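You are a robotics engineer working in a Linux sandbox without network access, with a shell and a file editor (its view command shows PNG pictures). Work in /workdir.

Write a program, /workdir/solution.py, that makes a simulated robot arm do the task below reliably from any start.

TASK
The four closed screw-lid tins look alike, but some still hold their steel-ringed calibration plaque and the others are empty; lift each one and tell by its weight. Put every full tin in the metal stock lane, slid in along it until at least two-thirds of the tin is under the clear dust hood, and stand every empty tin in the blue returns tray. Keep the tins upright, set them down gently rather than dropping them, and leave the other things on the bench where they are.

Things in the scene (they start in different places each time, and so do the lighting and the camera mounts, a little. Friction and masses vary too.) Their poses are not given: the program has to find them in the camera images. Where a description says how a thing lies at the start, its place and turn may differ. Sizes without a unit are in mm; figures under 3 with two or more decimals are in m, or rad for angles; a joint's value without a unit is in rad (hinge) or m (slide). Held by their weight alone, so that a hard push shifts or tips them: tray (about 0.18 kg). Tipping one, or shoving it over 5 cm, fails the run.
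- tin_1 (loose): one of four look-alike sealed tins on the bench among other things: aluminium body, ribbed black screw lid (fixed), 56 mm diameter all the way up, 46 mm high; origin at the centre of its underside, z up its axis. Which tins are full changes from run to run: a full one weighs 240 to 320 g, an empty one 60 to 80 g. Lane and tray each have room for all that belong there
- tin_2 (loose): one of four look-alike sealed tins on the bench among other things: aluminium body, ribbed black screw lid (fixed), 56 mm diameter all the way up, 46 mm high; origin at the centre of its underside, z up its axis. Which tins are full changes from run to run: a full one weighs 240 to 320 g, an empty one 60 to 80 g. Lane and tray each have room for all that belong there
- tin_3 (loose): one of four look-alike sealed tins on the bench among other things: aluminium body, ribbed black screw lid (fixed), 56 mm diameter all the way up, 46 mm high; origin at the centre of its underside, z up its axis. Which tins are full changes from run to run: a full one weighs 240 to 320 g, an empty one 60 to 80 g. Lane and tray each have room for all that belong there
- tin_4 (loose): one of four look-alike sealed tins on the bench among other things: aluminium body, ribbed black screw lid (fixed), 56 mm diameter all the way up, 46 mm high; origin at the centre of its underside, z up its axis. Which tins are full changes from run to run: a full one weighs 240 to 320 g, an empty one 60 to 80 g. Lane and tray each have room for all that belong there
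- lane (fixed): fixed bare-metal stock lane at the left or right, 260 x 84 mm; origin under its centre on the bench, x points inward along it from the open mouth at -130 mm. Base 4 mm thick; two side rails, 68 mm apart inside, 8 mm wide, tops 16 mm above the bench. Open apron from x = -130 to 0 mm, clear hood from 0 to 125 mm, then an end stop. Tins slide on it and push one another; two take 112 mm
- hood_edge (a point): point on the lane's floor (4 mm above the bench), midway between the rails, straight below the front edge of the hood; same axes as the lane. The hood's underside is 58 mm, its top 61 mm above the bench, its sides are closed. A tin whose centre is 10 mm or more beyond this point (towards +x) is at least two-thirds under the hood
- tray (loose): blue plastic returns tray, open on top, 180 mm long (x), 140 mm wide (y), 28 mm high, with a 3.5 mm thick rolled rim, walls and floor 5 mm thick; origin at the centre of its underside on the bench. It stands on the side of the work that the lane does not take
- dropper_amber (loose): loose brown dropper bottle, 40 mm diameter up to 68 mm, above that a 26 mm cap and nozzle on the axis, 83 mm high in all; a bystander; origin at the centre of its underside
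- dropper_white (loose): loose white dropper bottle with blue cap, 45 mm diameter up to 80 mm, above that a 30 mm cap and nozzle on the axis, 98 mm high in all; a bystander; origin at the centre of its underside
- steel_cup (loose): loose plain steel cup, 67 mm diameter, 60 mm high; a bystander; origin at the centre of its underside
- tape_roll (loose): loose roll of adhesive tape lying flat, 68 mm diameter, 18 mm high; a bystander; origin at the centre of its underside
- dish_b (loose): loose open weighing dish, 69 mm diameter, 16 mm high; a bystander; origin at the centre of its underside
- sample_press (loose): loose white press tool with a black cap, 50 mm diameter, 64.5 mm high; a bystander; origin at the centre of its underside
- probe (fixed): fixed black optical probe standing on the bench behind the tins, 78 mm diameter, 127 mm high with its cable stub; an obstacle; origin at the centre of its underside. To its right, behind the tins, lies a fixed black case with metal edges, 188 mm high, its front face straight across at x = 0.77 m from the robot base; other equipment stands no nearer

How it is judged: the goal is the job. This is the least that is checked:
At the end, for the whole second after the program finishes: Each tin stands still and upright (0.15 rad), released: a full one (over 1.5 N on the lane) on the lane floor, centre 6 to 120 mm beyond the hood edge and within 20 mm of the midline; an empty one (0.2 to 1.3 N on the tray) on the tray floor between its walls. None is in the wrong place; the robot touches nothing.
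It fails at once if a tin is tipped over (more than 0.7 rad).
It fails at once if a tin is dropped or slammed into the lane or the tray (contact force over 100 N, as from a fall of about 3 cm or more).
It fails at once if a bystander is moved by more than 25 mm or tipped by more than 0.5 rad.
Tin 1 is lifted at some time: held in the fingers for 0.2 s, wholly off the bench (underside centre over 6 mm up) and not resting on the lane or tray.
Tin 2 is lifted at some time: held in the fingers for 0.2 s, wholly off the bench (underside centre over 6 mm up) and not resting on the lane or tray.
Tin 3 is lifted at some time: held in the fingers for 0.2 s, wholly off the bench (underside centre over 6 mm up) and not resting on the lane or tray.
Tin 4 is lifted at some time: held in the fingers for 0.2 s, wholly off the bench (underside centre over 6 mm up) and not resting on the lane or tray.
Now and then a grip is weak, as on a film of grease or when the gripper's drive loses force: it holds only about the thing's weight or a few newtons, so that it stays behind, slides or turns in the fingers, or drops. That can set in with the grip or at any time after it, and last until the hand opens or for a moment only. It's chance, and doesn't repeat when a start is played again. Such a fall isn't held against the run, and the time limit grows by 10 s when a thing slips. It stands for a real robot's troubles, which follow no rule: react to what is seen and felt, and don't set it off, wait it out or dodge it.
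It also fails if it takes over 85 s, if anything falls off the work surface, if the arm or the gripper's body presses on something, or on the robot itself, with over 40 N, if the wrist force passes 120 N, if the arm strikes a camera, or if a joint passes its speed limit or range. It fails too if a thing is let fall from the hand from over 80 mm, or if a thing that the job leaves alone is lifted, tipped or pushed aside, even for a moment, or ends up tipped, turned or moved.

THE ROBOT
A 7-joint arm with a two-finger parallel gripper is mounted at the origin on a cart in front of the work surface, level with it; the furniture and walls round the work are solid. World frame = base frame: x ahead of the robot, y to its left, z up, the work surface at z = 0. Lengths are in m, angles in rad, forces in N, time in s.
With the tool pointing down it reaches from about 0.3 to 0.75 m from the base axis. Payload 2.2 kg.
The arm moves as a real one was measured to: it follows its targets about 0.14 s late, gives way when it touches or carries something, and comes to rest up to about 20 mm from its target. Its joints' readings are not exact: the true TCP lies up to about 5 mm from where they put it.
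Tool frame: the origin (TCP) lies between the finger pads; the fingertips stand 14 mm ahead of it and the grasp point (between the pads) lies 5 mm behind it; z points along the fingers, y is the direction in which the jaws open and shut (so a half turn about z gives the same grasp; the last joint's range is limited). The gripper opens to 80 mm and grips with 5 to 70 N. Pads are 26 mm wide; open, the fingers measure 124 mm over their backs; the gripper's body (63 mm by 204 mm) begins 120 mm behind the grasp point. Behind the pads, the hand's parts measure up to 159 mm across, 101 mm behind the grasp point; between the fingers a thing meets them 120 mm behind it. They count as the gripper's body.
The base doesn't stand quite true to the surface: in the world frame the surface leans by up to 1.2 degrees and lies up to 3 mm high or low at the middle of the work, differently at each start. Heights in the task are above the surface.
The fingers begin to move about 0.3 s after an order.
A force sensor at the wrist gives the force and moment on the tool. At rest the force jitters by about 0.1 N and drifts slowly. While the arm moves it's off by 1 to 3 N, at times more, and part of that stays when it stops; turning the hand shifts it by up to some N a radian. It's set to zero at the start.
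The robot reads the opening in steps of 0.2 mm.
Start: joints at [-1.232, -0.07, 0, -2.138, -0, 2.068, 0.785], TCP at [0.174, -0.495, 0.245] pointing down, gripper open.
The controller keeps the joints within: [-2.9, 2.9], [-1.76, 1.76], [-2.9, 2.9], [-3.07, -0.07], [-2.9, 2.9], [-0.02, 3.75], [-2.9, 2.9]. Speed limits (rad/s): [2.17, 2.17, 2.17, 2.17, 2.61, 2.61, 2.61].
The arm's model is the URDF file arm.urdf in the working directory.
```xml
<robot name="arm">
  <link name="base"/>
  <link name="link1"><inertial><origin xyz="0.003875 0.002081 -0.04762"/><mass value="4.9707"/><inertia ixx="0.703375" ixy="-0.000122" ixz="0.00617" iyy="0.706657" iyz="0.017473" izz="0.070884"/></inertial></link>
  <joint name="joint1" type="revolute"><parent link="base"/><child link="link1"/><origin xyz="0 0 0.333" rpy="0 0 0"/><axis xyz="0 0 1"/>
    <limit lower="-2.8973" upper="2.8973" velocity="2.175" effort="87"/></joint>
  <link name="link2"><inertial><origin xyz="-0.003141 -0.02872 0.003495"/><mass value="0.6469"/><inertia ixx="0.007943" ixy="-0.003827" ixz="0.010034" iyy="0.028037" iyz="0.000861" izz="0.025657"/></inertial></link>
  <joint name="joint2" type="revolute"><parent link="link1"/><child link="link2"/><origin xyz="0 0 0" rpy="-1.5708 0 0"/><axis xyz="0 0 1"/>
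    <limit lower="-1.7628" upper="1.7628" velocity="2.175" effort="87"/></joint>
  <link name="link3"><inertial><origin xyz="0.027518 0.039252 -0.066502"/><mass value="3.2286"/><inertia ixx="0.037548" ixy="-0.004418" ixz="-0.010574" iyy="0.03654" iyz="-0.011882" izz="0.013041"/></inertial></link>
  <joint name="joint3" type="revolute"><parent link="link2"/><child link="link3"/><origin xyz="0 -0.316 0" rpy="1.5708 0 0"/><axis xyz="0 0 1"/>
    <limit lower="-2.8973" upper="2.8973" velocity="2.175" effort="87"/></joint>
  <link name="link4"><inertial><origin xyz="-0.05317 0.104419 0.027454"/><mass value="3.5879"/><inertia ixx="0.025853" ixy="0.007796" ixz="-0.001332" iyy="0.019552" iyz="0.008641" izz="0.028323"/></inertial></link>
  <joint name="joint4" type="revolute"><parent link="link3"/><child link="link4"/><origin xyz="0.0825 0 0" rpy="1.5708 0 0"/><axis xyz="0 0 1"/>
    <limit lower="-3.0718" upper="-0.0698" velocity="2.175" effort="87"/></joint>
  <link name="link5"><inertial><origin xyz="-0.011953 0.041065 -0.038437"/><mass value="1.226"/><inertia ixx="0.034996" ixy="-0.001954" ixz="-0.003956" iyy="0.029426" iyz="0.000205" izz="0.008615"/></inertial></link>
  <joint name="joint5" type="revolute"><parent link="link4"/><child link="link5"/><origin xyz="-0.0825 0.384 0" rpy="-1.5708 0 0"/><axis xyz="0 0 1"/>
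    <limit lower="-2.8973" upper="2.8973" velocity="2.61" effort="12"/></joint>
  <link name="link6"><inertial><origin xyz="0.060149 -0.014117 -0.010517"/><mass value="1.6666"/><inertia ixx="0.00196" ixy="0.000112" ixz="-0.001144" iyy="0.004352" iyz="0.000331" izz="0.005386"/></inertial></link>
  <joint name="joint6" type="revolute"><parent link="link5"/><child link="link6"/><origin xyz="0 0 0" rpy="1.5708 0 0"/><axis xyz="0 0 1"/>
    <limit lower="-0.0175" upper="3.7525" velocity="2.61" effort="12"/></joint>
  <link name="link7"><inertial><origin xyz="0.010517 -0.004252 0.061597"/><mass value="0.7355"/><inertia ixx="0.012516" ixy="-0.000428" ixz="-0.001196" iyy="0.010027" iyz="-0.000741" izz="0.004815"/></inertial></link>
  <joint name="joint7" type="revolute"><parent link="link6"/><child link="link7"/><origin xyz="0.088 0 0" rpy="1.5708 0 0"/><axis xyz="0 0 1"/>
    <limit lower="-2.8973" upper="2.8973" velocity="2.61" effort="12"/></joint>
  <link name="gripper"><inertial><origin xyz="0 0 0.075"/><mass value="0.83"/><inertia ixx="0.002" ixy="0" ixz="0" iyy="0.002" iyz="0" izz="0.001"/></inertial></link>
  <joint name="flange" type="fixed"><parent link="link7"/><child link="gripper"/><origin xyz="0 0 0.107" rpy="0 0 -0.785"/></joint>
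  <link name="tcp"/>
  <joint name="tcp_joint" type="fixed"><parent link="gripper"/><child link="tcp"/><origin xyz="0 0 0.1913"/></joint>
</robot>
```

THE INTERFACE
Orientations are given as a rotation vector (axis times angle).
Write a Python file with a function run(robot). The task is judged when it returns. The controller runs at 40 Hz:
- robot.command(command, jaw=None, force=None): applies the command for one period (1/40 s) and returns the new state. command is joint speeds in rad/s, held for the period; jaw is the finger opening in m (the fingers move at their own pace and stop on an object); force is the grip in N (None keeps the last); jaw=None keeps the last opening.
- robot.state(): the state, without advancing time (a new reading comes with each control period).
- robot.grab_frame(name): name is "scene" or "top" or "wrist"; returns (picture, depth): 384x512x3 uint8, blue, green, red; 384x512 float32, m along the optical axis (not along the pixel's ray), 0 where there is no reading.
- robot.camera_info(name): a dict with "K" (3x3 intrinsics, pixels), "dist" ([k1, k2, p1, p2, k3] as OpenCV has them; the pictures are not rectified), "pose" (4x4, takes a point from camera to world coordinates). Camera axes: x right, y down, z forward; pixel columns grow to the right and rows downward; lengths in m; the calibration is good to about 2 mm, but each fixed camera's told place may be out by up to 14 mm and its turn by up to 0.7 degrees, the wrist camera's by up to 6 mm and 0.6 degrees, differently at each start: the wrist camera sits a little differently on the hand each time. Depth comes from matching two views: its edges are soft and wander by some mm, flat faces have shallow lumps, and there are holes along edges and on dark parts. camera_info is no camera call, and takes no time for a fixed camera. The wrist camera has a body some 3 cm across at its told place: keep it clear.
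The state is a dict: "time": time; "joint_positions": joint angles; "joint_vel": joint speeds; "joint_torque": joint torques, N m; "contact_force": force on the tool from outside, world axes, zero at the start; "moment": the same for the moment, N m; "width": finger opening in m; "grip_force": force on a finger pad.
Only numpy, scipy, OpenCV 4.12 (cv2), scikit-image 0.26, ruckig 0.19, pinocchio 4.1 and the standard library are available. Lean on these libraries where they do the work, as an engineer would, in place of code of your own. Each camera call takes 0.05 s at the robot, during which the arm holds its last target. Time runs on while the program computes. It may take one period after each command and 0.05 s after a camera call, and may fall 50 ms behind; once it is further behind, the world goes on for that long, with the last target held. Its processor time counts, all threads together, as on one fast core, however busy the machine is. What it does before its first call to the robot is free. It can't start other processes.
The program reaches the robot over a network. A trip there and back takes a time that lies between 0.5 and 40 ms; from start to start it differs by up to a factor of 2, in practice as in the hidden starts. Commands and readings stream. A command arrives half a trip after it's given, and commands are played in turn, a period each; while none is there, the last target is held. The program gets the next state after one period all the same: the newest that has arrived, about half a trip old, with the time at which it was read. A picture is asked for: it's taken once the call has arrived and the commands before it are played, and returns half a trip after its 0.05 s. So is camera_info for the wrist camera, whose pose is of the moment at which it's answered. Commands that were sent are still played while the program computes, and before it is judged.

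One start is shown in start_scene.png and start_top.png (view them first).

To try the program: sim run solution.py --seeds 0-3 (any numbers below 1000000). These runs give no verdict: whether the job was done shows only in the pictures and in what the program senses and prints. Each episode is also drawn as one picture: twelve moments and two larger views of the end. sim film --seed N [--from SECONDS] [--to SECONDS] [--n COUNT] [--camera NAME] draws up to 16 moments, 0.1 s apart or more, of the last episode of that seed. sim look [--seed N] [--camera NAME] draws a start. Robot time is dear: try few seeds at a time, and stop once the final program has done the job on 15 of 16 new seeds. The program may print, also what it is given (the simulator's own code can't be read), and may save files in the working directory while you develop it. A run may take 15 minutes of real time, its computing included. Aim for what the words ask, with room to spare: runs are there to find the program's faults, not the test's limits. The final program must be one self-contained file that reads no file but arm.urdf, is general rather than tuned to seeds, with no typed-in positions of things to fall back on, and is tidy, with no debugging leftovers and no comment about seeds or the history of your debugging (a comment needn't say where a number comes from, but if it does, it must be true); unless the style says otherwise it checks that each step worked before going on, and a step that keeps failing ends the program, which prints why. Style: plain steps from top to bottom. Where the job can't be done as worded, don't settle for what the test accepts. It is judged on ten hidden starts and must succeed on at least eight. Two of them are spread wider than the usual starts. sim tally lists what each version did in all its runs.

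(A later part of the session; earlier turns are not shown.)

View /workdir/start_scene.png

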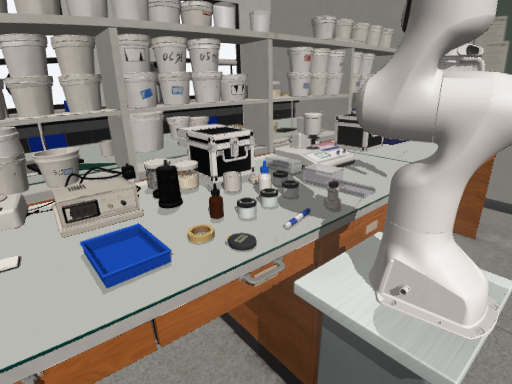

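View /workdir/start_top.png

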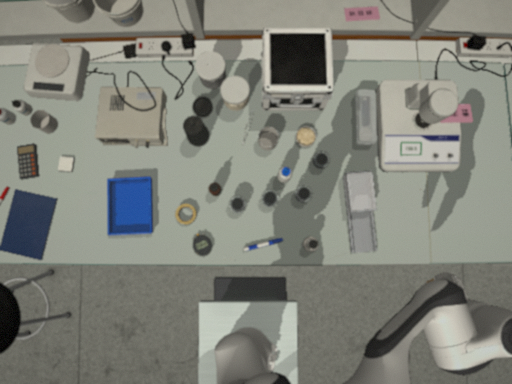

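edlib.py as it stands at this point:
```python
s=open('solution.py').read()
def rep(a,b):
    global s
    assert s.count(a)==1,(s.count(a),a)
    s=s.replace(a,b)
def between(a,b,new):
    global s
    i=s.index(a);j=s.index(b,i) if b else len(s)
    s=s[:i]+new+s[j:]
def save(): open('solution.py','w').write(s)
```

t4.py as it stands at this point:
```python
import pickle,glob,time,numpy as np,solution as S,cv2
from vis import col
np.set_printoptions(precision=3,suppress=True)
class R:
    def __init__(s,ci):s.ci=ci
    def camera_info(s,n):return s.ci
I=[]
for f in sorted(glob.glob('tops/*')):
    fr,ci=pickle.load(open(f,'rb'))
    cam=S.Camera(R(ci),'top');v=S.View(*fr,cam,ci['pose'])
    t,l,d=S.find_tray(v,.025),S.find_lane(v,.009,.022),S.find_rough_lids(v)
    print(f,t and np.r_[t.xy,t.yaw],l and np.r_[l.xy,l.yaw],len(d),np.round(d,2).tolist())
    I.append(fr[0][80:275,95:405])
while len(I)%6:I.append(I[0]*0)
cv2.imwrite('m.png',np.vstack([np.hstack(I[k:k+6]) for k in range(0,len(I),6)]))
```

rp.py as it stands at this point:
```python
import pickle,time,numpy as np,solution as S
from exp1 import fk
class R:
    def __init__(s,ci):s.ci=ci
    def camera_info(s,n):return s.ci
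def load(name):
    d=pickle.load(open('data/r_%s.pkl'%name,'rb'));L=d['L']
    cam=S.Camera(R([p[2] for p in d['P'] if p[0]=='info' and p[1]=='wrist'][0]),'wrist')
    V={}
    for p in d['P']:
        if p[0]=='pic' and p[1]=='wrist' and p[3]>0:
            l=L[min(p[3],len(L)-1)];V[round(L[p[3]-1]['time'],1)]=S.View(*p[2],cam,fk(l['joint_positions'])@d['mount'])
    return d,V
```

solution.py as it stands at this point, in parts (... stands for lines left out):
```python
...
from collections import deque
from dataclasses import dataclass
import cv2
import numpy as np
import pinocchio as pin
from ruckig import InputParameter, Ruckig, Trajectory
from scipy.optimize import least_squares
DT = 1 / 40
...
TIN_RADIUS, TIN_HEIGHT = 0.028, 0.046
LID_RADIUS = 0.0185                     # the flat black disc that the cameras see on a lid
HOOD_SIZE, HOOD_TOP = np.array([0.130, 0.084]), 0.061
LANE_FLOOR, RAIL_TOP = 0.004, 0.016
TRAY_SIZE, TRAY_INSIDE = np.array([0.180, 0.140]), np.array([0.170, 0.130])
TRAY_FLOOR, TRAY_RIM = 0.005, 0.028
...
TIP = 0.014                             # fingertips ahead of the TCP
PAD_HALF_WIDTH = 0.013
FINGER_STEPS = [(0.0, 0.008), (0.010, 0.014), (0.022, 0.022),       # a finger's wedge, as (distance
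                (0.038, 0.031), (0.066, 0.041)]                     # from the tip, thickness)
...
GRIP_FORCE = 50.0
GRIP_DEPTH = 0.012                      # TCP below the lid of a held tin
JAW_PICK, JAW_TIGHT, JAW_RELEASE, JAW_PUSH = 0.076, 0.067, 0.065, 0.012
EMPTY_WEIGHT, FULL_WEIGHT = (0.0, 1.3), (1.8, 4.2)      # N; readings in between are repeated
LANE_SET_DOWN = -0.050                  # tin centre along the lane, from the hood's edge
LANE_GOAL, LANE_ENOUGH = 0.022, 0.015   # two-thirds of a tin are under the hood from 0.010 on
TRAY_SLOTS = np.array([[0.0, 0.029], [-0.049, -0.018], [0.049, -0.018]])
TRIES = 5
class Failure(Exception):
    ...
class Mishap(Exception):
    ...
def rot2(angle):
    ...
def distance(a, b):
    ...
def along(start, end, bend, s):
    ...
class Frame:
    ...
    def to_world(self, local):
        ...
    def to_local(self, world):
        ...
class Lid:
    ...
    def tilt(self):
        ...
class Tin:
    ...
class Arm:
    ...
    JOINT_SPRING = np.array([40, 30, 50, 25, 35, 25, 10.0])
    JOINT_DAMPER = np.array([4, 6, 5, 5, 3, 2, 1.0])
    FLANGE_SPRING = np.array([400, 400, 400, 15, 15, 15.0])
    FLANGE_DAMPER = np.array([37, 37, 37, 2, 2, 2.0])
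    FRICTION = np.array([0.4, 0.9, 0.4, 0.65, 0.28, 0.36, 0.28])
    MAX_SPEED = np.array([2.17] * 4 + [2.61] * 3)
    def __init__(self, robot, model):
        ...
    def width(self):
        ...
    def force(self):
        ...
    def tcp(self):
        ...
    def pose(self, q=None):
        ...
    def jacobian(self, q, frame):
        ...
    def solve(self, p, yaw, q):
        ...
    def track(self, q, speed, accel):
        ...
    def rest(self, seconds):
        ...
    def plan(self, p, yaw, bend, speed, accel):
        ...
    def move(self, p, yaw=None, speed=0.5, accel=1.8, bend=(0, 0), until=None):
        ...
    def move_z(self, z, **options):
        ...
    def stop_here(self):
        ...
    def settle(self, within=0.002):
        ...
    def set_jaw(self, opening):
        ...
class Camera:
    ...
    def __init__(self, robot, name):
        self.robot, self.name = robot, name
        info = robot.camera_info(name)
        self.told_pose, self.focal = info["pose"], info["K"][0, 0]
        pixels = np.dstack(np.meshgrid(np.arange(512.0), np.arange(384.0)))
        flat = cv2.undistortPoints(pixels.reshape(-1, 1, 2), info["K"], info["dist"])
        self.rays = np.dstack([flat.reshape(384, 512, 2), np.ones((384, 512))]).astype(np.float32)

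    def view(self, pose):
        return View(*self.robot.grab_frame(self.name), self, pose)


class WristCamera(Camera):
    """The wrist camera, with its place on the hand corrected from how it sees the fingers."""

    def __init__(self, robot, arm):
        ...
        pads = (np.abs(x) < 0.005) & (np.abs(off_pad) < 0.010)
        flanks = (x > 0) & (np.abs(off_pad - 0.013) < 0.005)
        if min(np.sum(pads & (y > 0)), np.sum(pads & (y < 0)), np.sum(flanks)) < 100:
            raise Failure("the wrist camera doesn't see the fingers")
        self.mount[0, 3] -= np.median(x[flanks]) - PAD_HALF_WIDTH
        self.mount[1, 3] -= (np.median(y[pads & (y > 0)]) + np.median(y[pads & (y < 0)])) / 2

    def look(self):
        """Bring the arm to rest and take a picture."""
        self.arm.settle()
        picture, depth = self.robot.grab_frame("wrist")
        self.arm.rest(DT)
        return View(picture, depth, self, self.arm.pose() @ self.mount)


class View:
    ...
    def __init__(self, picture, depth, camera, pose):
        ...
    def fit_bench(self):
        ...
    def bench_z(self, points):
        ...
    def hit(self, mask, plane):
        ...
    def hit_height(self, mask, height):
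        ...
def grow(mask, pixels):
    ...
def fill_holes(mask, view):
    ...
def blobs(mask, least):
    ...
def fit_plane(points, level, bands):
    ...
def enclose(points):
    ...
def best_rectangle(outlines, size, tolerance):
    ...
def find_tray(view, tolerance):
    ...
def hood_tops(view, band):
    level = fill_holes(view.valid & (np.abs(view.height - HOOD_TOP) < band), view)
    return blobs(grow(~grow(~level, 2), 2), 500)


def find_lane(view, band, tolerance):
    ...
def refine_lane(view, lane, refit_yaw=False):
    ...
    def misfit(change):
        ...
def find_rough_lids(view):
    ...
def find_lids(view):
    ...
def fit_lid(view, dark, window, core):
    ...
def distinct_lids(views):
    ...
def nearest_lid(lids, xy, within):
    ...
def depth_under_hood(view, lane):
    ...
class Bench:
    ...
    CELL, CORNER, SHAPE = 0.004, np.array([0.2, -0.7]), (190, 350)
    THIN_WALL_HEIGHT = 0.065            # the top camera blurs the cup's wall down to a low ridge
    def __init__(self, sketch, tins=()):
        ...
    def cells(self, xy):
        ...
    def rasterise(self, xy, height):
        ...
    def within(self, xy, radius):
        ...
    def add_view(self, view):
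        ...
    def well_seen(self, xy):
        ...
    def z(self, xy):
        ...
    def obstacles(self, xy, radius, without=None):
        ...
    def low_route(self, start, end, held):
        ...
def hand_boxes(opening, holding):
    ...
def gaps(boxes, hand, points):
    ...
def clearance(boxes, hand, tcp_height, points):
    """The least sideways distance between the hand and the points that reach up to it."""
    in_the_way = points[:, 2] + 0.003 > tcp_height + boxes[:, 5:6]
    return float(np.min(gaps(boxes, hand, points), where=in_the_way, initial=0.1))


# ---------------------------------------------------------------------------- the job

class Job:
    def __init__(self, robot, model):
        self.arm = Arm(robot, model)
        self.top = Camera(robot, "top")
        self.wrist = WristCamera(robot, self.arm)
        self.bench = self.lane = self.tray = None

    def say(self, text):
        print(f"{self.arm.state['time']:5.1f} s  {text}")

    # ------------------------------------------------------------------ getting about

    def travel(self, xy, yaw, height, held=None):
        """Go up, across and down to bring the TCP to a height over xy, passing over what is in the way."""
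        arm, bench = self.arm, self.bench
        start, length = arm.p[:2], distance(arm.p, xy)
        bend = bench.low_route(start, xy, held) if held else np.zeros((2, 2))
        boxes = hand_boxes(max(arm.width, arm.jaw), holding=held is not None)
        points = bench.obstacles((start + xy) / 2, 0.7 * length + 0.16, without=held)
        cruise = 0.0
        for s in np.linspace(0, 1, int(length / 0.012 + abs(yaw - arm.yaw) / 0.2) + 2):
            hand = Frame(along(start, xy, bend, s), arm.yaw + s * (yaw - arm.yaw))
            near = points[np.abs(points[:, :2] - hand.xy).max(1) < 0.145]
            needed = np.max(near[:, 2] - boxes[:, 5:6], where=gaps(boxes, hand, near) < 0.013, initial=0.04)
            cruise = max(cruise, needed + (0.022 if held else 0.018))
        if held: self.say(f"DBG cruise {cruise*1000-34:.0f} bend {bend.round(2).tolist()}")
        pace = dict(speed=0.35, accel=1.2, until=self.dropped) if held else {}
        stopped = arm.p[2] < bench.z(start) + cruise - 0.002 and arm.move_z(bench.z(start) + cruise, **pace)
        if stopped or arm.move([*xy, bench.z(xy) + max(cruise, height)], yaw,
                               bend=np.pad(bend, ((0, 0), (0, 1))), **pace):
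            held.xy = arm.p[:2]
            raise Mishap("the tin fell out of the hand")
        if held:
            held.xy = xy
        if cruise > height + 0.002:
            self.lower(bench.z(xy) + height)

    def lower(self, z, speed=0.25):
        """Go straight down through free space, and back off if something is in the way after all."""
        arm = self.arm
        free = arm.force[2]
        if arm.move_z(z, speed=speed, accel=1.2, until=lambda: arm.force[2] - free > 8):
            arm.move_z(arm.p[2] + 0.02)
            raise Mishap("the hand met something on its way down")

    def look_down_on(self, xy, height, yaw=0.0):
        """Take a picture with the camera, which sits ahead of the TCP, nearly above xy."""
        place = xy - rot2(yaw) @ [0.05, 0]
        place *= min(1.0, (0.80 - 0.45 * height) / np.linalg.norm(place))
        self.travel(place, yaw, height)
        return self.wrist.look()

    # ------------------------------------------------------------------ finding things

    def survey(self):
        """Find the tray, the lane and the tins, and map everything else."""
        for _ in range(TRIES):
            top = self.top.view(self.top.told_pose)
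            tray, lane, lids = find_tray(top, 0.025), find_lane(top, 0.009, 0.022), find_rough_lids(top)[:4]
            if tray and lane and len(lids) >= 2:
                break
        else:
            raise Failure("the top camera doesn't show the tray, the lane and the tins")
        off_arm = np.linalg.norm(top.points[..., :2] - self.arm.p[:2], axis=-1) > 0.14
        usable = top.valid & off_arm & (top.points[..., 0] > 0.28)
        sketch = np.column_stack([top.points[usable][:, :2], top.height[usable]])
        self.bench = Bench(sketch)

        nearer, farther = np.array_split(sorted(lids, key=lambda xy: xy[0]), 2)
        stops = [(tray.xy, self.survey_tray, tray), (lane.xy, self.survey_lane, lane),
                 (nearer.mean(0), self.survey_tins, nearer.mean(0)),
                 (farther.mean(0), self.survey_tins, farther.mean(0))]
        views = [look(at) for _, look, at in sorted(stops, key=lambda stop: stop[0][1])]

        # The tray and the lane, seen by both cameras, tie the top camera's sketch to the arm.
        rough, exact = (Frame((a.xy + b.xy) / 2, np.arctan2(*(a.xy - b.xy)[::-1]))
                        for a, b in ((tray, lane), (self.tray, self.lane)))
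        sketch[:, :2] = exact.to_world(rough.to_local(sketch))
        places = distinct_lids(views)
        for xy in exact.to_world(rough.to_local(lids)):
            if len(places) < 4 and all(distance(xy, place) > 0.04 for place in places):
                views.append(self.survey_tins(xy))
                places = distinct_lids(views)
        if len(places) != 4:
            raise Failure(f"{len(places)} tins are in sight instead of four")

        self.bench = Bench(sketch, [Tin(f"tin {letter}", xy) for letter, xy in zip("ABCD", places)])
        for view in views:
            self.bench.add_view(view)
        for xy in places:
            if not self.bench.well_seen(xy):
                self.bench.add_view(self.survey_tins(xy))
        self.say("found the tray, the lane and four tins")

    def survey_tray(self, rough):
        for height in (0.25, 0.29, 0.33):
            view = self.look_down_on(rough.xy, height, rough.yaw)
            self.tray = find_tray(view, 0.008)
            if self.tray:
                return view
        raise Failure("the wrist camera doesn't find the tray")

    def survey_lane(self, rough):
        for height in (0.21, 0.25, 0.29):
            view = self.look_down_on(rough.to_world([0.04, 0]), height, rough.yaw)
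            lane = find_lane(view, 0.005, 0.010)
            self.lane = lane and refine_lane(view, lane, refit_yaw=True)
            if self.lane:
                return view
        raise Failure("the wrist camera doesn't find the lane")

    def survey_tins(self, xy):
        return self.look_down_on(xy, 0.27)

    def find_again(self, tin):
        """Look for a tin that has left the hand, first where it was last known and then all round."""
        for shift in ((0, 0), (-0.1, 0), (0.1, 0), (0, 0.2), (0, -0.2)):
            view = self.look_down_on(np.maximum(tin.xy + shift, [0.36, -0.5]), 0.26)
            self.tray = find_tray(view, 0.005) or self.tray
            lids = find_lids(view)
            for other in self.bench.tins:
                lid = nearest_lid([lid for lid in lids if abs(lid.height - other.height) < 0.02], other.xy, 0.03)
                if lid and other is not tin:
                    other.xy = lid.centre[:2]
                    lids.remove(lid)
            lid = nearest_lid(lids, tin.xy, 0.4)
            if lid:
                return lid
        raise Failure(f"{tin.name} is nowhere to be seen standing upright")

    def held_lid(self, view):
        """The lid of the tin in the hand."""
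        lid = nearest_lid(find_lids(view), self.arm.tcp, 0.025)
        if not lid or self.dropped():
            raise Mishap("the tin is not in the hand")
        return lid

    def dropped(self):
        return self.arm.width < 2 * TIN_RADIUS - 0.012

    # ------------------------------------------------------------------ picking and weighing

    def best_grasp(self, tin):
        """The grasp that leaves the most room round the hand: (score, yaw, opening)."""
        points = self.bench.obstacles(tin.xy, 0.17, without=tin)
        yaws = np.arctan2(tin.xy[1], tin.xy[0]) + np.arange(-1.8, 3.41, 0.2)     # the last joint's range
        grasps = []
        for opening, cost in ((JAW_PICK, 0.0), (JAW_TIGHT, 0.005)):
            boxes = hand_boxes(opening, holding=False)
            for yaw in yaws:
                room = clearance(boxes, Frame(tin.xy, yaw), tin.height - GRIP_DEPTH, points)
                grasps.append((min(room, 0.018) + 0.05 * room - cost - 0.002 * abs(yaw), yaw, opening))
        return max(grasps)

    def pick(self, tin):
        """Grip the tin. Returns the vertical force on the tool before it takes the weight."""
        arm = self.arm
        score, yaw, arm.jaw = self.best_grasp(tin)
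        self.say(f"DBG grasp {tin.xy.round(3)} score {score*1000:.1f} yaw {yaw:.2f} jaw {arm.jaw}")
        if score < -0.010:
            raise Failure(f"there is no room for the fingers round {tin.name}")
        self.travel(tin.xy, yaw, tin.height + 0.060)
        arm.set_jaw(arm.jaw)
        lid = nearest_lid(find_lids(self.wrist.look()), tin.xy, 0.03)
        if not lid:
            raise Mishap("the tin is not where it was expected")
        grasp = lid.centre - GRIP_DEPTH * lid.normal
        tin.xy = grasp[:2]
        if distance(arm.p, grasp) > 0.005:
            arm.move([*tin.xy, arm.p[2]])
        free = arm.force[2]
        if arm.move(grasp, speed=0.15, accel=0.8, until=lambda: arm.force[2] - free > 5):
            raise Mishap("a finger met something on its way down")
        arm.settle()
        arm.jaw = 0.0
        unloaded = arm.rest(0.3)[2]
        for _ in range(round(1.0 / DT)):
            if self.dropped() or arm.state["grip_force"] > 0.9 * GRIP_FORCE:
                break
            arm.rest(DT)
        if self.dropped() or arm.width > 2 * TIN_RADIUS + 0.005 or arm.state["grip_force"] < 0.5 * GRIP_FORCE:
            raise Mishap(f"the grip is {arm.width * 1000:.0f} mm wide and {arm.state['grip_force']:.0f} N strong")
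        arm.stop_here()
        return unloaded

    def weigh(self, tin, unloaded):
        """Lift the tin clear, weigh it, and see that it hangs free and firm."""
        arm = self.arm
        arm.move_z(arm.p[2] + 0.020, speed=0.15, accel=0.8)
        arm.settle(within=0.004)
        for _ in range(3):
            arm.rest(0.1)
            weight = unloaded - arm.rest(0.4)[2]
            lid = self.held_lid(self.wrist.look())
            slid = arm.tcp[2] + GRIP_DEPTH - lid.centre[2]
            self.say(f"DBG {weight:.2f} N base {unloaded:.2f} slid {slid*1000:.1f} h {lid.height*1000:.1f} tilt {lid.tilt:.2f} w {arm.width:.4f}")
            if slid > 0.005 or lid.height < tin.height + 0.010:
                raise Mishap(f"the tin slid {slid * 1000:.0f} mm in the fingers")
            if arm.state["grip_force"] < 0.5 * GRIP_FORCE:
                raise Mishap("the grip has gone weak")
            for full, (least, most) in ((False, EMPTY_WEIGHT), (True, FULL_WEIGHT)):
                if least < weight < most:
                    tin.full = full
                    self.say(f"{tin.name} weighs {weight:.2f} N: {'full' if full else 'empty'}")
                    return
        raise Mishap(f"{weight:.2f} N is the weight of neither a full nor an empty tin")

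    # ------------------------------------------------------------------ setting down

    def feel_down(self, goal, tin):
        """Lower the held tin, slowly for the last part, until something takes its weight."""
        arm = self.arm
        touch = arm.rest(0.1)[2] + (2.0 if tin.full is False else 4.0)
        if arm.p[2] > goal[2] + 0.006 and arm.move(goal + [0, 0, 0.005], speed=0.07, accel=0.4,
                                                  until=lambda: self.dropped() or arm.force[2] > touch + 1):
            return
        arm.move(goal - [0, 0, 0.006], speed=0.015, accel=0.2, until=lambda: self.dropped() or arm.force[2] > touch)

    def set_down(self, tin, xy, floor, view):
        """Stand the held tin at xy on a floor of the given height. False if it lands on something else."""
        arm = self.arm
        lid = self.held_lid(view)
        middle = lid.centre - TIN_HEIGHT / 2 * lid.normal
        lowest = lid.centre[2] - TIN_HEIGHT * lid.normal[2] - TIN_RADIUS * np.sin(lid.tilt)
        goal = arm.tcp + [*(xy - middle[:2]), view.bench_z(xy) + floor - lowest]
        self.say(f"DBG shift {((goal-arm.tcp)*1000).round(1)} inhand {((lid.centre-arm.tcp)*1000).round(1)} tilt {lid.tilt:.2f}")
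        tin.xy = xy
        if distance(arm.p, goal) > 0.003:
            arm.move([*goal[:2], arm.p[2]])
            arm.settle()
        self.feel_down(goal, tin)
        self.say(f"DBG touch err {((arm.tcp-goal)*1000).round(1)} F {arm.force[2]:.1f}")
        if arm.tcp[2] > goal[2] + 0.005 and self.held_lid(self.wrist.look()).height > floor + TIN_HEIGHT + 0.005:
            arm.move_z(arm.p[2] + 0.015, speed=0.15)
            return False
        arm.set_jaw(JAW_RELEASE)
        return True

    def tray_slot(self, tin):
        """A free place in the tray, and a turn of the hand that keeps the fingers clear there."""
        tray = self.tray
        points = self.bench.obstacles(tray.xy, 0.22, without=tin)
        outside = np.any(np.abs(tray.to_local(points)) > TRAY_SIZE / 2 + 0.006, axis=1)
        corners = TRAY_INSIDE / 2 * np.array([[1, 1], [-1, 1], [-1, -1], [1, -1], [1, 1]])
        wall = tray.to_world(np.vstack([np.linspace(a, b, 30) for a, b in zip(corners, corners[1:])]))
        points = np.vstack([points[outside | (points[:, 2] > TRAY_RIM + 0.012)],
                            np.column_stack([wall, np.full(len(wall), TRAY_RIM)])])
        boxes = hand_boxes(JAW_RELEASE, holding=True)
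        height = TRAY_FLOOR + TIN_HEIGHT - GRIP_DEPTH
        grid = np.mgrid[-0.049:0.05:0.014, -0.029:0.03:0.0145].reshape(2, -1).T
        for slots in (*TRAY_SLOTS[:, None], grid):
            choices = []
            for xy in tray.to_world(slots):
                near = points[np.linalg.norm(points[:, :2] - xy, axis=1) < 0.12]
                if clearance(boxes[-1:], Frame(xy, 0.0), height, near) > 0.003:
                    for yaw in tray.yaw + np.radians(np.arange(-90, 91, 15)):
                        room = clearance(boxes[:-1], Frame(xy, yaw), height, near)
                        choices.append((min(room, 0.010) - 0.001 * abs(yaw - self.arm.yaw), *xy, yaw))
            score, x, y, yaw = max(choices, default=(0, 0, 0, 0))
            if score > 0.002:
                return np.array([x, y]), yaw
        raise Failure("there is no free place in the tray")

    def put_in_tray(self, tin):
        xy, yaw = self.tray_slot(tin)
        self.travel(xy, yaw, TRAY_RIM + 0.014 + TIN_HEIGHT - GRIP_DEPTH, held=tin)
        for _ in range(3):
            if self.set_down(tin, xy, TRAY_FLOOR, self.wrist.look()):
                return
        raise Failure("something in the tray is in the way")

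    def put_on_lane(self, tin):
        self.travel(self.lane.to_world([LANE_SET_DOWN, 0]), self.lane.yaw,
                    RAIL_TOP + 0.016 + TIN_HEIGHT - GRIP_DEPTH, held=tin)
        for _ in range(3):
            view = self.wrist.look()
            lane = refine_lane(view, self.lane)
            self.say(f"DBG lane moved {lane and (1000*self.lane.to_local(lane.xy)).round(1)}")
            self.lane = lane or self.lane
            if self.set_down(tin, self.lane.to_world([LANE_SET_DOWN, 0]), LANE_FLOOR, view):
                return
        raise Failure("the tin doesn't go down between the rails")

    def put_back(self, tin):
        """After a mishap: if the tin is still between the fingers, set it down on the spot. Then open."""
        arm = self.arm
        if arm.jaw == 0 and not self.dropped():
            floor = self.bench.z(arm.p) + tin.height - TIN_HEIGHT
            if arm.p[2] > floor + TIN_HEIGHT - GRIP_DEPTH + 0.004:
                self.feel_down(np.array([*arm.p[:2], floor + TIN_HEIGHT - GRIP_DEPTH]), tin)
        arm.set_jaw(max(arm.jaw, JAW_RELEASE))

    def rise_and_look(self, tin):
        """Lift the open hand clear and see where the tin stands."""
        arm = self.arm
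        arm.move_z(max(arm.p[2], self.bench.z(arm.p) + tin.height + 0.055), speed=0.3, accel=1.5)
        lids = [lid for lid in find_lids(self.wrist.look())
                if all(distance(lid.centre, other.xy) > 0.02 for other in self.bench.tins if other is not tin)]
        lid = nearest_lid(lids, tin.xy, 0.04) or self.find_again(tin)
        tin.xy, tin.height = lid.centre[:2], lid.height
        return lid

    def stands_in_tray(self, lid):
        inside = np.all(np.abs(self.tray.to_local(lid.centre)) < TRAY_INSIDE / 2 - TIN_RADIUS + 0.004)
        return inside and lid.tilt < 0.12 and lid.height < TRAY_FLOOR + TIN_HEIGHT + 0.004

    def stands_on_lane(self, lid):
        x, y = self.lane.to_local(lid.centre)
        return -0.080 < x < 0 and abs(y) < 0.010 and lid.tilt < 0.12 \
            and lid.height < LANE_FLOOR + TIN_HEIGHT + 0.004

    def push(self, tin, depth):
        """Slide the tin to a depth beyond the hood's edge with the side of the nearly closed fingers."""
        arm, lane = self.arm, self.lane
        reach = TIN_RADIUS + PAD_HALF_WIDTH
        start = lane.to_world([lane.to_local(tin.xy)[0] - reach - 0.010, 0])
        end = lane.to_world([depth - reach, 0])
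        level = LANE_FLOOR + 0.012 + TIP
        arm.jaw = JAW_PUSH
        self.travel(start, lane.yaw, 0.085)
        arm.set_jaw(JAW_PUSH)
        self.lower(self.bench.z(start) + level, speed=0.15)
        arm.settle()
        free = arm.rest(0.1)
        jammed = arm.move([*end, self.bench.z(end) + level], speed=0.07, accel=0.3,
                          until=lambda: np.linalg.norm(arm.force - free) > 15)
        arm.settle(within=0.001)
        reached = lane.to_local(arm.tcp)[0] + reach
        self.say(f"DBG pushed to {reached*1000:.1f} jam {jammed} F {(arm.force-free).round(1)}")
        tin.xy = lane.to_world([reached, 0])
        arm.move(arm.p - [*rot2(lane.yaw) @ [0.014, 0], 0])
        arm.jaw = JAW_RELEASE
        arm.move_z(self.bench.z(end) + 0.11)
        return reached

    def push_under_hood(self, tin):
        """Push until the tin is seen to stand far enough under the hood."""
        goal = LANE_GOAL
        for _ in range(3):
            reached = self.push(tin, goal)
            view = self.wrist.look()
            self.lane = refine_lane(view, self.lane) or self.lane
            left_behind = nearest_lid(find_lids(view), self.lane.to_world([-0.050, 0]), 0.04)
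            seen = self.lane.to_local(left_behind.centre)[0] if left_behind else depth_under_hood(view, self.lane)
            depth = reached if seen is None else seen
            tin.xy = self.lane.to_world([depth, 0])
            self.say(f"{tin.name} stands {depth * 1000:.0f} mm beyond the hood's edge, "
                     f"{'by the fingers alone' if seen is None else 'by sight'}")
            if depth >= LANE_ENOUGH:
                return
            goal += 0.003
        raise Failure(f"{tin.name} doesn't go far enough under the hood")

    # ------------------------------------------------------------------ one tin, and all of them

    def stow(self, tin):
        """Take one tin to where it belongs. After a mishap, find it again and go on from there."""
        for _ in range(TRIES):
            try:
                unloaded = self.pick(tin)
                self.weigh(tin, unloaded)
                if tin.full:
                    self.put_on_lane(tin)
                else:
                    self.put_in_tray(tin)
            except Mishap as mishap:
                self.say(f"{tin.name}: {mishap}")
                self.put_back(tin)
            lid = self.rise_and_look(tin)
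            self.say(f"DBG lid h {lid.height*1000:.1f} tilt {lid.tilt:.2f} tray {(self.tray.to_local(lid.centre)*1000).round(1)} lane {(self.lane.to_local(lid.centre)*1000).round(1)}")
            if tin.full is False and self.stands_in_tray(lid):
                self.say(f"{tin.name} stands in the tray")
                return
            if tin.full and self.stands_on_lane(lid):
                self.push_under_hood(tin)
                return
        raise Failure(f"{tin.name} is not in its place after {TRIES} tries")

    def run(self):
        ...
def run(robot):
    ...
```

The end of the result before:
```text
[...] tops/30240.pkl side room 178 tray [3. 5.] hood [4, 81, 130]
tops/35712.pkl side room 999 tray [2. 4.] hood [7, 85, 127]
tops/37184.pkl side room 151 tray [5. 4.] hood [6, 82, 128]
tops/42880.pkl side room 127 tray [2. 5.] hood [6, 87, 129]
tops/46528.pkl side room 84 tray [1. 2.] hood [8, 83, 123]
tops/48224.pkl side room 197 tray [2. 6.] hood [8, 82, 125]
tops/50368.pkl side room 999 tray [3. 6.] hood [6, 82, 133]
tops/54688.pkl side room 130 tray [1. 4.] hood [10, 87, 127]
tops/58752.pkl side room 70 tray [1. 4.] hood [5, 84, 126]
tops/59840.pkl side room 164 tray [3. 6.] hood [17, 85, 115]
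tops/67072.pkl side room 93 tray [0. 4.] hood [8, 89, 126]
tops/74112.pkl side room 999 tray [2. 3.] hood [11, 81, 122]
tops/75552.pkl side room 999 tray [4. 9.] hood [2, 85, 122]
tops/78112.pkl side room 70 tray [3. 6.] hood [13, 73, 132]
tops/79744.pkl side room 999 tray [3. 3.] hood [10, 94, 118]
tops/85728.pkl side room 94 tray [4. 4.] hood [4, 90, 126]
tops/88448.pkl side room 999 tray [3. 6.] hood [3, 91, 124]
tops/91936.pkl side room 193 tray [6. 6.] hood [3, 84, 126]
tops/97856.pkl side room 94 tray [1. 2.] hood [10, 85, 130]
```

```bash
cd /workdir; python3 - <<'E'
from edlib import *
rep('''    return blobs(grow(~grow(~level, 2), 2), 500)''','''    level = cv2.medianBlur(level.astype(np.uint8), 3) > 0
    return blobs(grow(~grow(~level, 2), 2), 500)''')
rep('''        for _ in range(TRIES):
            top = self.top.view(self.top.told_pose)
            tray, lane, lids = find_tray(top, 0.025), find_lane(top, 0.009, 0.022), find_rough_lids(top)[:4]
''','''        for band in (0.008, 0.006, 0.005, 0.004, 0.010):
            top = self.top.look()
            tray, lane, lids = find_tray(top, 0.030), find_lane(top, band, 0.030), find_rough_lids(top)[:4]
''')
rep('''    def view(self, pose):
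        return View(*self.robot.grab_frame(self.name), self, pose)''','''    def look(self):
        return View(*self.robot.grab_frame(self.name), self, self.told_pose)''')
rep("lane = find_lane(view, 0.005, 0.010)","lane = find_lane(view, 0.005, 0.012)")
rep('''        places = distinct_lids(views)
        for xy in exact.to_world(rough.to_local(lids)):
''','''        lids = exact.to_world(rough.to_local(lids))
        places = distinct_lids(views)
        for xy in lids:
''')
rep('''        if len(places) != 4:
            raise Failure(f"{len(places)} tins are in sight instead of four")
''','''        if len(places) < 4:
            raise Failure(f"only {len(places)} of the four tins are in sight")
        places = sorted(places, key=lambda place: min(distance(place, xy) for xy in lids))[:4]
''')
rep('''        yaws = np.arctan2(tin.xy[1], tin.xy[0]) + np.arange(-1.8, 3.41, 0.2)     # the last joint's range
''','')
rep("            for yaw in yaws:\n","            for yaw in yaw_choices(tin.xy):\n")
rep("for yaw in tray.yaw + np.radians(np.arange(-90, 91, 15)):","for yaw in yaw_choices(xy):")
rep('''initial=0.1))

''','''initial=0.1))


def yaw_choices(xy):
    """Turns of the hand at xy that keep the last joint well within its range."""
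    return np.arctan2(xy[1], xy[0]) + np.arange(-1.6, 3.21, 0.15)

''')
between("    def push(self","        arm, lane = self.arm, self.lane",'''    def push(self, tin, depth):
        """Slide the tin to a depth beyond the hood's edge with the side of the nearly closed fingers."""
''')
rep('''        jammed = arm.move([*end, self.bench.z(end) + level], speed=0.07, accel=0.3,
                          until=lambda: np.linalg.norm(arm.force - free) > 15)
''','''        arm.move([*end, self.bench.z(end) + level], speed=0.07, accel=0.3,
                 until=lambda: np.linalg.norm(arm.force - free) > 15)
''')
between("        reached = lane.to_local(arm.tcp)","    # ------------------------------------------------------------------ one tin",'''        tin.xy = lane.to_world([lane.to_local(arm.tcp)[0] + reach, 0])
        arm.move(arm.p - [*rot2(lane.yaw) @ [0.014, 0], 0])

    def push_under_hood(self, tin):
        """Push until the tin stands far enough under the hood."""
        for goal in LANE_GOAL + np.array([0.0, 0.002, 0.004]):
            try:
                self.push(tin, goal)
            except Mishap as mishap:
                self.say(f"{tin.name}: {mishap}")
            self.arm.jaw = JAW_RELEASE
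            self.arm.move_z(self.bench.z(self.arm.p) + 0.11)
            view = self.wrist.look()
            self.lane = lane = refine_lane(view, self.lane) or self.lane
            left_behind = nearest_lid(find_lids(view), lane.to_world([LANE_SET_DOWN, 0]), 0.04)
            seen = lane.to_local(left_behind.centre)[0] if left_behind else depth_under_hood(view, lane)
            depth = lane.to_local(tin.xy)[0] if seen is None else seen
            tin.xy = lane.to_world([depth, 0])
            self.say(f"{tin.name} stands {depth * 1000:.0f} mm beyond the hood's edge, "
                     f"{'going by where the push ended' if seen is None else 'by sight'}")
            if depth >= LANE_ENOUGH:
                return
        raise Failure(f"{tin.name} doesn't go far enough under the hood")

''')
save()
E
python3 t4.py | awk '{print $1,$0}' | grep -c None; python3 t4.py | grep -v '] 4 \['
python3 - <<'E'
s=open('wrap.txt').read()
s=s.replace("    try: _run(W())\n","    #INJECT\n    try: _run(W())\n")
s=s.replace("    j = JOB[0];","""    j = JOB[0]
    try:
        j.arm.move_z(0.25); j.arm.move([0.35,-0.3,0.25],-0.8); j.arm.move([0.174,-0.495,0.245],-1.23); j.top.look()
    except Exception: print(traceback.format_exc())
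    j = JOB[0];""")
open('wrap.txt','w').write(s)
open('wrap_drop.txt','w').write(s.replace("    #INJECT\n","""    _travel = Job.travel; _cmd = W.command; Z = dict(n=0, k=None, open=0)
    def travel(self, xy, yaw, height, held=None):
        if held:
            Z['n'] += 1
            if Z['n'] in (1, 4): Z['k'] = (self.arm.p.copy(), xy, 0.3 if Z['n'] == 1 else 0.55)
        try: _travel(self, xy, yaw, height, held)
        finally: Z['k'] = None
    def command(s, u, jaw=None, force=None):
        if Z['k'] and distance(JOB[0].arm.tcp, Z['k'][0]) > Z['k'][2] * distance(Z['k'][0], Z['k'][1]) - 0.1 > -1 and distance(JOB[0].arm.tcp, Z['k'][0]) > 0.01 and JOB[0].arm.tcp[2]-JOB[0].bench.z(JOB[0].arm.tcp) < 0.111:
            Z['open'] = 8; Z['k'] = None; print('inject drop', L[-1]['time'])
        if Z['open']: Z['open'] -= 1; jaw = 0.062
        return _cmd(s, u, jaw, force)
    Job.travel = travel; W.command = command
"""))
open('wrap_three.txt','w').write(s.replace("    #INJECT\n","""    _weigh = Job.weigh; Z = []
    def weigh(self, tin, u):
        _weigh(self, tin, u)
        if tin.full and not Z: Z.append(1); tin.full = False
    Job.weigh = weigh
"""))
E
cat > dev.sh <<'E'
cat solution.py ${2:-wrap.txt} > dev.py; sim run dev.py --seeds $1
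E
cat > ba.py <<'E'
import pickle,sys,cv2,numpy as np
o=[]
for n in sys.argv[1:]:
    T=[p[2][0][70:285,90:420] for p in pickle.load(open('data/r_%s.pkl'%n,'rb'))['P'] if p[:2]==('pic','top')]
    a,b=T[0],T[-1];o.append(np.hstack([a,b,np.clip(128+2*(b.astype(int)-a),0,255).astype('uint8')]))
cv2.imwrite('m.png',cv2.resize(np.vstack(o),None,fx=1.7,fy=1.7))
E
sh dev.sh 9 wrap_three.txt; sh dev.sh 10-11 wrap_drop.txt
```

```text
0
tops/85728.pkl [0.46  0.342 0.234] [ 0.522 -0.299 -0.092] 5 [[0.56, -0.19], [0.55, 0.14], [0.48, -0.11], [0.45, 0.13], [0.73, -0.21]]
seed 9: ran (53.18 s, 0.7 s of it while the program computed)
  peaks (forces smoothed over 0.04 s; joint_speed as a share of its limit): {'wrist_N': 4.6, 'joint_speed': 0.68}
  printed:
      5.4 s  found the tray, the lane and four tins
      5.4 s  DBG grasp [0.474 0.079] score 17.3 yaw -0.84 jaw 0.076
      9.5 s  DBG 2.88 N base -0.06 slid -0.8 h 66.0 tilt 0.01 w 0.0528
      9.5 s  tin C weighs 2.88 N: full
      9.5 s  DBG cruise 68 bend [[0.29, -0.03], [0.19, -0.02]]
     12.9 s  DBG shift [  1.   -1.5 -36.4] inhand [-0.5  0.9 12.8] tilt 0.01
     14.3 s  DBG touch err [0.6 0.1 0.3] F 7.2
     15.5 s  DBG lid h 51.5 tilt 0.02 tray [ 1.  28.1] lane [-189.2 -687.7]
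     15.5 s  tin C stands in the tray
     15.5 s  DBG grasp [ 0.596 -0.24 ] score 20.3 yaw -0.33 jaw 0.076
     19.5 s  DBG 3.14 N base 0.26 slid -0.5 h 65.8 tilt 0.01 w 0.0528
     19.5 s  tin D weighs 3.14 N: full
     19.5 s  DBG cruise 44 bend [[0.16, 0.03], [-0.05, -0.01]]
     22.6 s  DBG lane moved [-1.6  1.3]
     22.6 s  DBG shift [ -0.6   1.5 -27. ] inhand [-1.2 -0.  12.5] tilt 0.01
     23.9 s  DBG touch err [ 0.9 -0.3  0.3] F 3.6
     25.1 s  DBG lid h 50.5 tilt 0.01 tray [205.6 700.2] lane [-48.1  -0.4]
     29.5 s  tin D stands 23 mm beyond the hood's edge, by sight
     29.5 s  DBG grasp [ 0.51  -0.045] score 18.8 yaw -0.94 jaw 0.076
     33.6 s  DBG 0.86 N base -0.16 slid -0.9 h 66.4 tilt 0.01 w 0.0526
     33.6 s  tin A weighs 0.86 N: empty
     33.6 s  DBG cruise 105 bend [[-0.21, 0.06], [0.0, -0.0]]
     36.9 s  DBG shift [  0.7   0.6 -35.4] inhand [-0.9 -0.  12.9] tilt 0.01
     38.3 s  DBG touch err [ 0.4 -0.3  0.3] F 4.2
     39.5 s  DBG lid h 51.5 tilt 0.01 tray [-48.3 -18.7] lane [-232.7 -740.1]
     39.5 s  tin A stands in the tray
     39.5 s  DBG grasp [ 0.465 -0.283] score 17.5 yaw -1.10 jaw 0.076
     43.9 s  DBG 0.94 N base -0.09 slid -0.7 h 66.2 tilt 0.01 w 0.0526
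     43.9 s  tin B weighs 0.94 N: empty
     43.9 s  DBG cruise 74 bend [[0.0, 0.0], [0.06, 0.01]]
     46.5 s  DBG shift [  0.6   0.6 -36.6] inhand [-0.5 -0.  12.7] tilt 0.01
     47.9 s  DBG touch err [ 0.1 -0.2  0.5] F 2.9
     49.1 s  DBG lid h 51.5 tilt 0.01 tray [ 49.6 -18.8] lane [-135.3 -730.7]
     49.1 s  tin B stands in the tray
     49.1 s  all four tins are in their places
    data/r_48224.pkl mount [  71.    -7.3 -171.2]
seed 9 drawn, picture: /workdir/pics/film_46_9.png
1 run
seed 10: ran (69.25 s, 1.07 s of it while the program computed)
  peaks (forces smoothed over 0.04 s; joint_speed as a share of its limit): {'wrist_N': 15.2, 'joint_speed': 0.73}
  printed:
      5.5 s  found the tray, the lane and four tins
      5.5 s  DBG grasp [0.434 0.142] score 17.3 yaw -0.83 jaw 0.076
      9.8 s  DBG 1.29 N base 0.21 slid -1.5 h 67.0 tilt 0.02 w 0.0529
      9.8 s  tin D weighs 1.29 N: empty
      9.8 s  DBG cruise 55 bend [[-0.0, -0.0], [-0.0, -0.0]]
    inject drop 10.725
     11.5 s  tin D: the tin fell out of the hand
     14.5 s  DBG lid h 46.8 tilt 0.01 tray [ -24. -115.] lane [-66.2 539.3]
     14.5 s  DBG grasp [0.432 0.24 ] score 15.8 yaw 1.61 jaw 0.076
     18.8 s  DBG 0.92 N base 0.08 slid -1.6 h 65.2 tilt 0.01 w 0.0526
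     18.8 s  tin D weighs 0.92 N: empty
     18.8 s  DBG cruise 55 bend [[-0.0, -0.0], [-0.0, -0.0]]
     20.8 s  DBG shift [  1.6  -0.4 -38.3] inhand [-0.4  0.1 13.6] tilt 0.01
     22.1 s  DBG touch err [-0.1  0.4  0.2] F 7.9
     23.4 s  DBG lid h 51.6 tilt 0.02 tray [ 0.5 29.3] lane [-86.3 684.3]
     23.4 s  tin D stands in the tray
     23.4 s  DBG grasp [0.549 0.09 ] score 18.9 yaw 0.06 jaw 0.076
     27.8 s  DBG 2.86 N base 0.03 slid -1.1 h 66.3 tilt 0.01 w 0.0528
     27.8 s  tin B weighs 2.86 N: full
     27.8 s  DBG cruise 87 bend [[0.19, -0.08], [0.23, -0.1]]
     31.4 s  DBG lane moved [-1.   0.5]
     31.4 s  DBG shift [ -0.1   0.6 -25.7] inhand [-0.8  0.4 13.2] tilt 0.01
     32.7 s  DBG touch err [ 0.5 -0.4  0.2] F 9.1
     34.0 s  DBG lid h 50.7 tilt 0.01 tray [-170.7 -634.8] lane [-48.3  -1. ]
     38.8 s  tin B stands 22 mm beyond the hood's edge, by sight
     38.8 s  DBG grasp [ 0.449 -0.101] score 17.8 yaw 0.58 jaw 0.076
     43.8 s  DBG 2.83 N base 0.01 slid -1.7 h 66.4 tilt 0.01 w 0.0529
     43.8 s  tin A weighs 2.83 N: full
     43.8 s  DBG cruise 106 bend [[-0.1, 0.03], [-0.02, 0.01]]
    inject drop 45.925
     46.6 s  DBG lane moved [0.1 0.2]
     46.6 s  DBG shift [-3.5  1.3 -0.5] inhand [  1.9   0.  -15.1] tilt 0.01
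     46.8 s  DBG touch err [4.5 1.4 1.4] F 5.3
     48.9 s  DBG lid h 50.7 tilt 0.01 tray [-166.6 -640.6] lane [-43.5  -5.1]
     53.6 s  tin A stands 23 mm beyond the hood's edge, by sight
     53.6 s  DBG grasp [ 0.598 -0.063] score 19.1 yaw 0.24 jaw 0.076
     58.8 s  DBG 0.72 N base 0.13 slid -1.2 h 66.8 tilt 0.02 w 0.0526
     58.8 s  tin C weighs 0.72 N: empty
     58.8 s  DBG cruise 74 bend [[0.08, 0.04], [-0.0, -0.0]]
     61.8 s  DBG shift [  1.   -0.8 -36.2] inhand [-0.6  0.1 13.2] tilt 0.01
     63.2 s  DBG touch err [0.5 0.  0.3] F 11.8
     64.5 s  DBG lid h 51.7 tilt 0.01 tray [-47.4 -17.8] lane [-117.5  624.8]
     64.5 s  tin C stands in the tray
     64.5 s  all four tins are in their places
    data/r_58752.pkl mount [  74.2   -1.3 -171.2]
seed 11: ran (57.08 s, 1.1 s of it while the program computed)
  peaks (forces smoothed over 0.04 s; joint_speed as a share of its limit): {'wrist_N': 7.11, 'joint_speed': 0.75}
  printed:
      5.7 s  found the tray, the lane and four tins
      5.7 s  DBG grasp [0.473 0.112] score 20.2 yaw 0.13 jaw 0.076
     10.5 s  DBG 2.67 N base 0.02 slid -1.2 h 66.4 tilt 0.02 w 0.0526
     10.5 s  tin B weighs 2.67 N: full
     10.5 s  DBG cruise 43 bend [[0.0, -0.0], [-0.12, 0.0]]
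    inject drop 11.25
     12.0 s  tin B: the tin fell out of the hand
     15.1 s  DBG lid h 46.4 tilt 0.01 tray [  68.2 -408.6] lane [-145.8  199.9]
     15.1 s  DBG grasp [ 0.4   -0.084] score 19.9 yaw -0.01 jaw 0.076
     18.9 s  DBG 3.00 N base 0.12 slid -1.5 h 66.7 tilt 0.02 w 0.0528
     18.9 s  tin B weighs 3.00 N: full
     18.9 s  DBG cruise 40 bend [[-0.02, -0.01], [-0.04, -0.01]]
     21.0 s  DBG lane moved [-0.3  2.1]
     21.0 s  DBG shift [  0.4   2.9 -31. ] inhand [-0.  -0.2 13.5] tilt 0.02
     22.2 s  DBG touch err [ 0.2 -0.5  0.2] F 12.8
     23.6 s  DBG lid h 50.6 tilt 0.03 tray [ 163.7 -607.6] lane [-49.8  -1.1]
     28.4 s  tin B stands 22 mm beyond the hood's edge, by sight
     28.4 s  DBG grasp [ 0.485 -0.181] score 18.1 yaw -0.01 jaw 0.076
     32.2 s  DBG 0.84 N base 0.30 slid -1.2 h 66.9 tilt 0.02 w 0.0529
     32.2 s  tin A weighs 0.84 N: empty
     32.2 s  DBG cruise 55 bend [[-0.0, -0.0], [-0.05, -0.01]]
     35.4 s  DBG shift [  0.6  -0.7 -35.7] inhand [ 0.  -0.  13.2] tilt 0.01
     36.7 s  DBG touch err [0.3 0.1 0.1] F 8.4
     38.0 s  DBG lid h 51.6 tilt 0.02 tray [ 1.  28.7] lane [-213.8  635.9]
     38.0 s  tin A stands in the tray
     38.0 s  DBG grasp [ 0.572 -0.19 ] score 17.6 yaw -1.47 jaw 0.076
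     44.1 s  DBG 0.86 N base 0.26 slid -1.1 h 66.6 tilt 0.01 w 0.0526
     44.1 s  tin D weighs 0.86 N: empty
     44.1 s  DBG cruise 74 bend [[-0.31, -0.13], [0.1, 0.04]]
    inject drop 45.55
     46.3 s  tin D: the tin fell out of the hand
    stopped: tin D is nowhere to be seen standing upright
    data/r_07840.pkl mount [  75.3   -6.5 -171.2]
seed 10 drawn, picture: /workdir/pics/film_48_10.png
seed 11 drawn, picture: /workdir/pics/film_48_11.png
2 run
```

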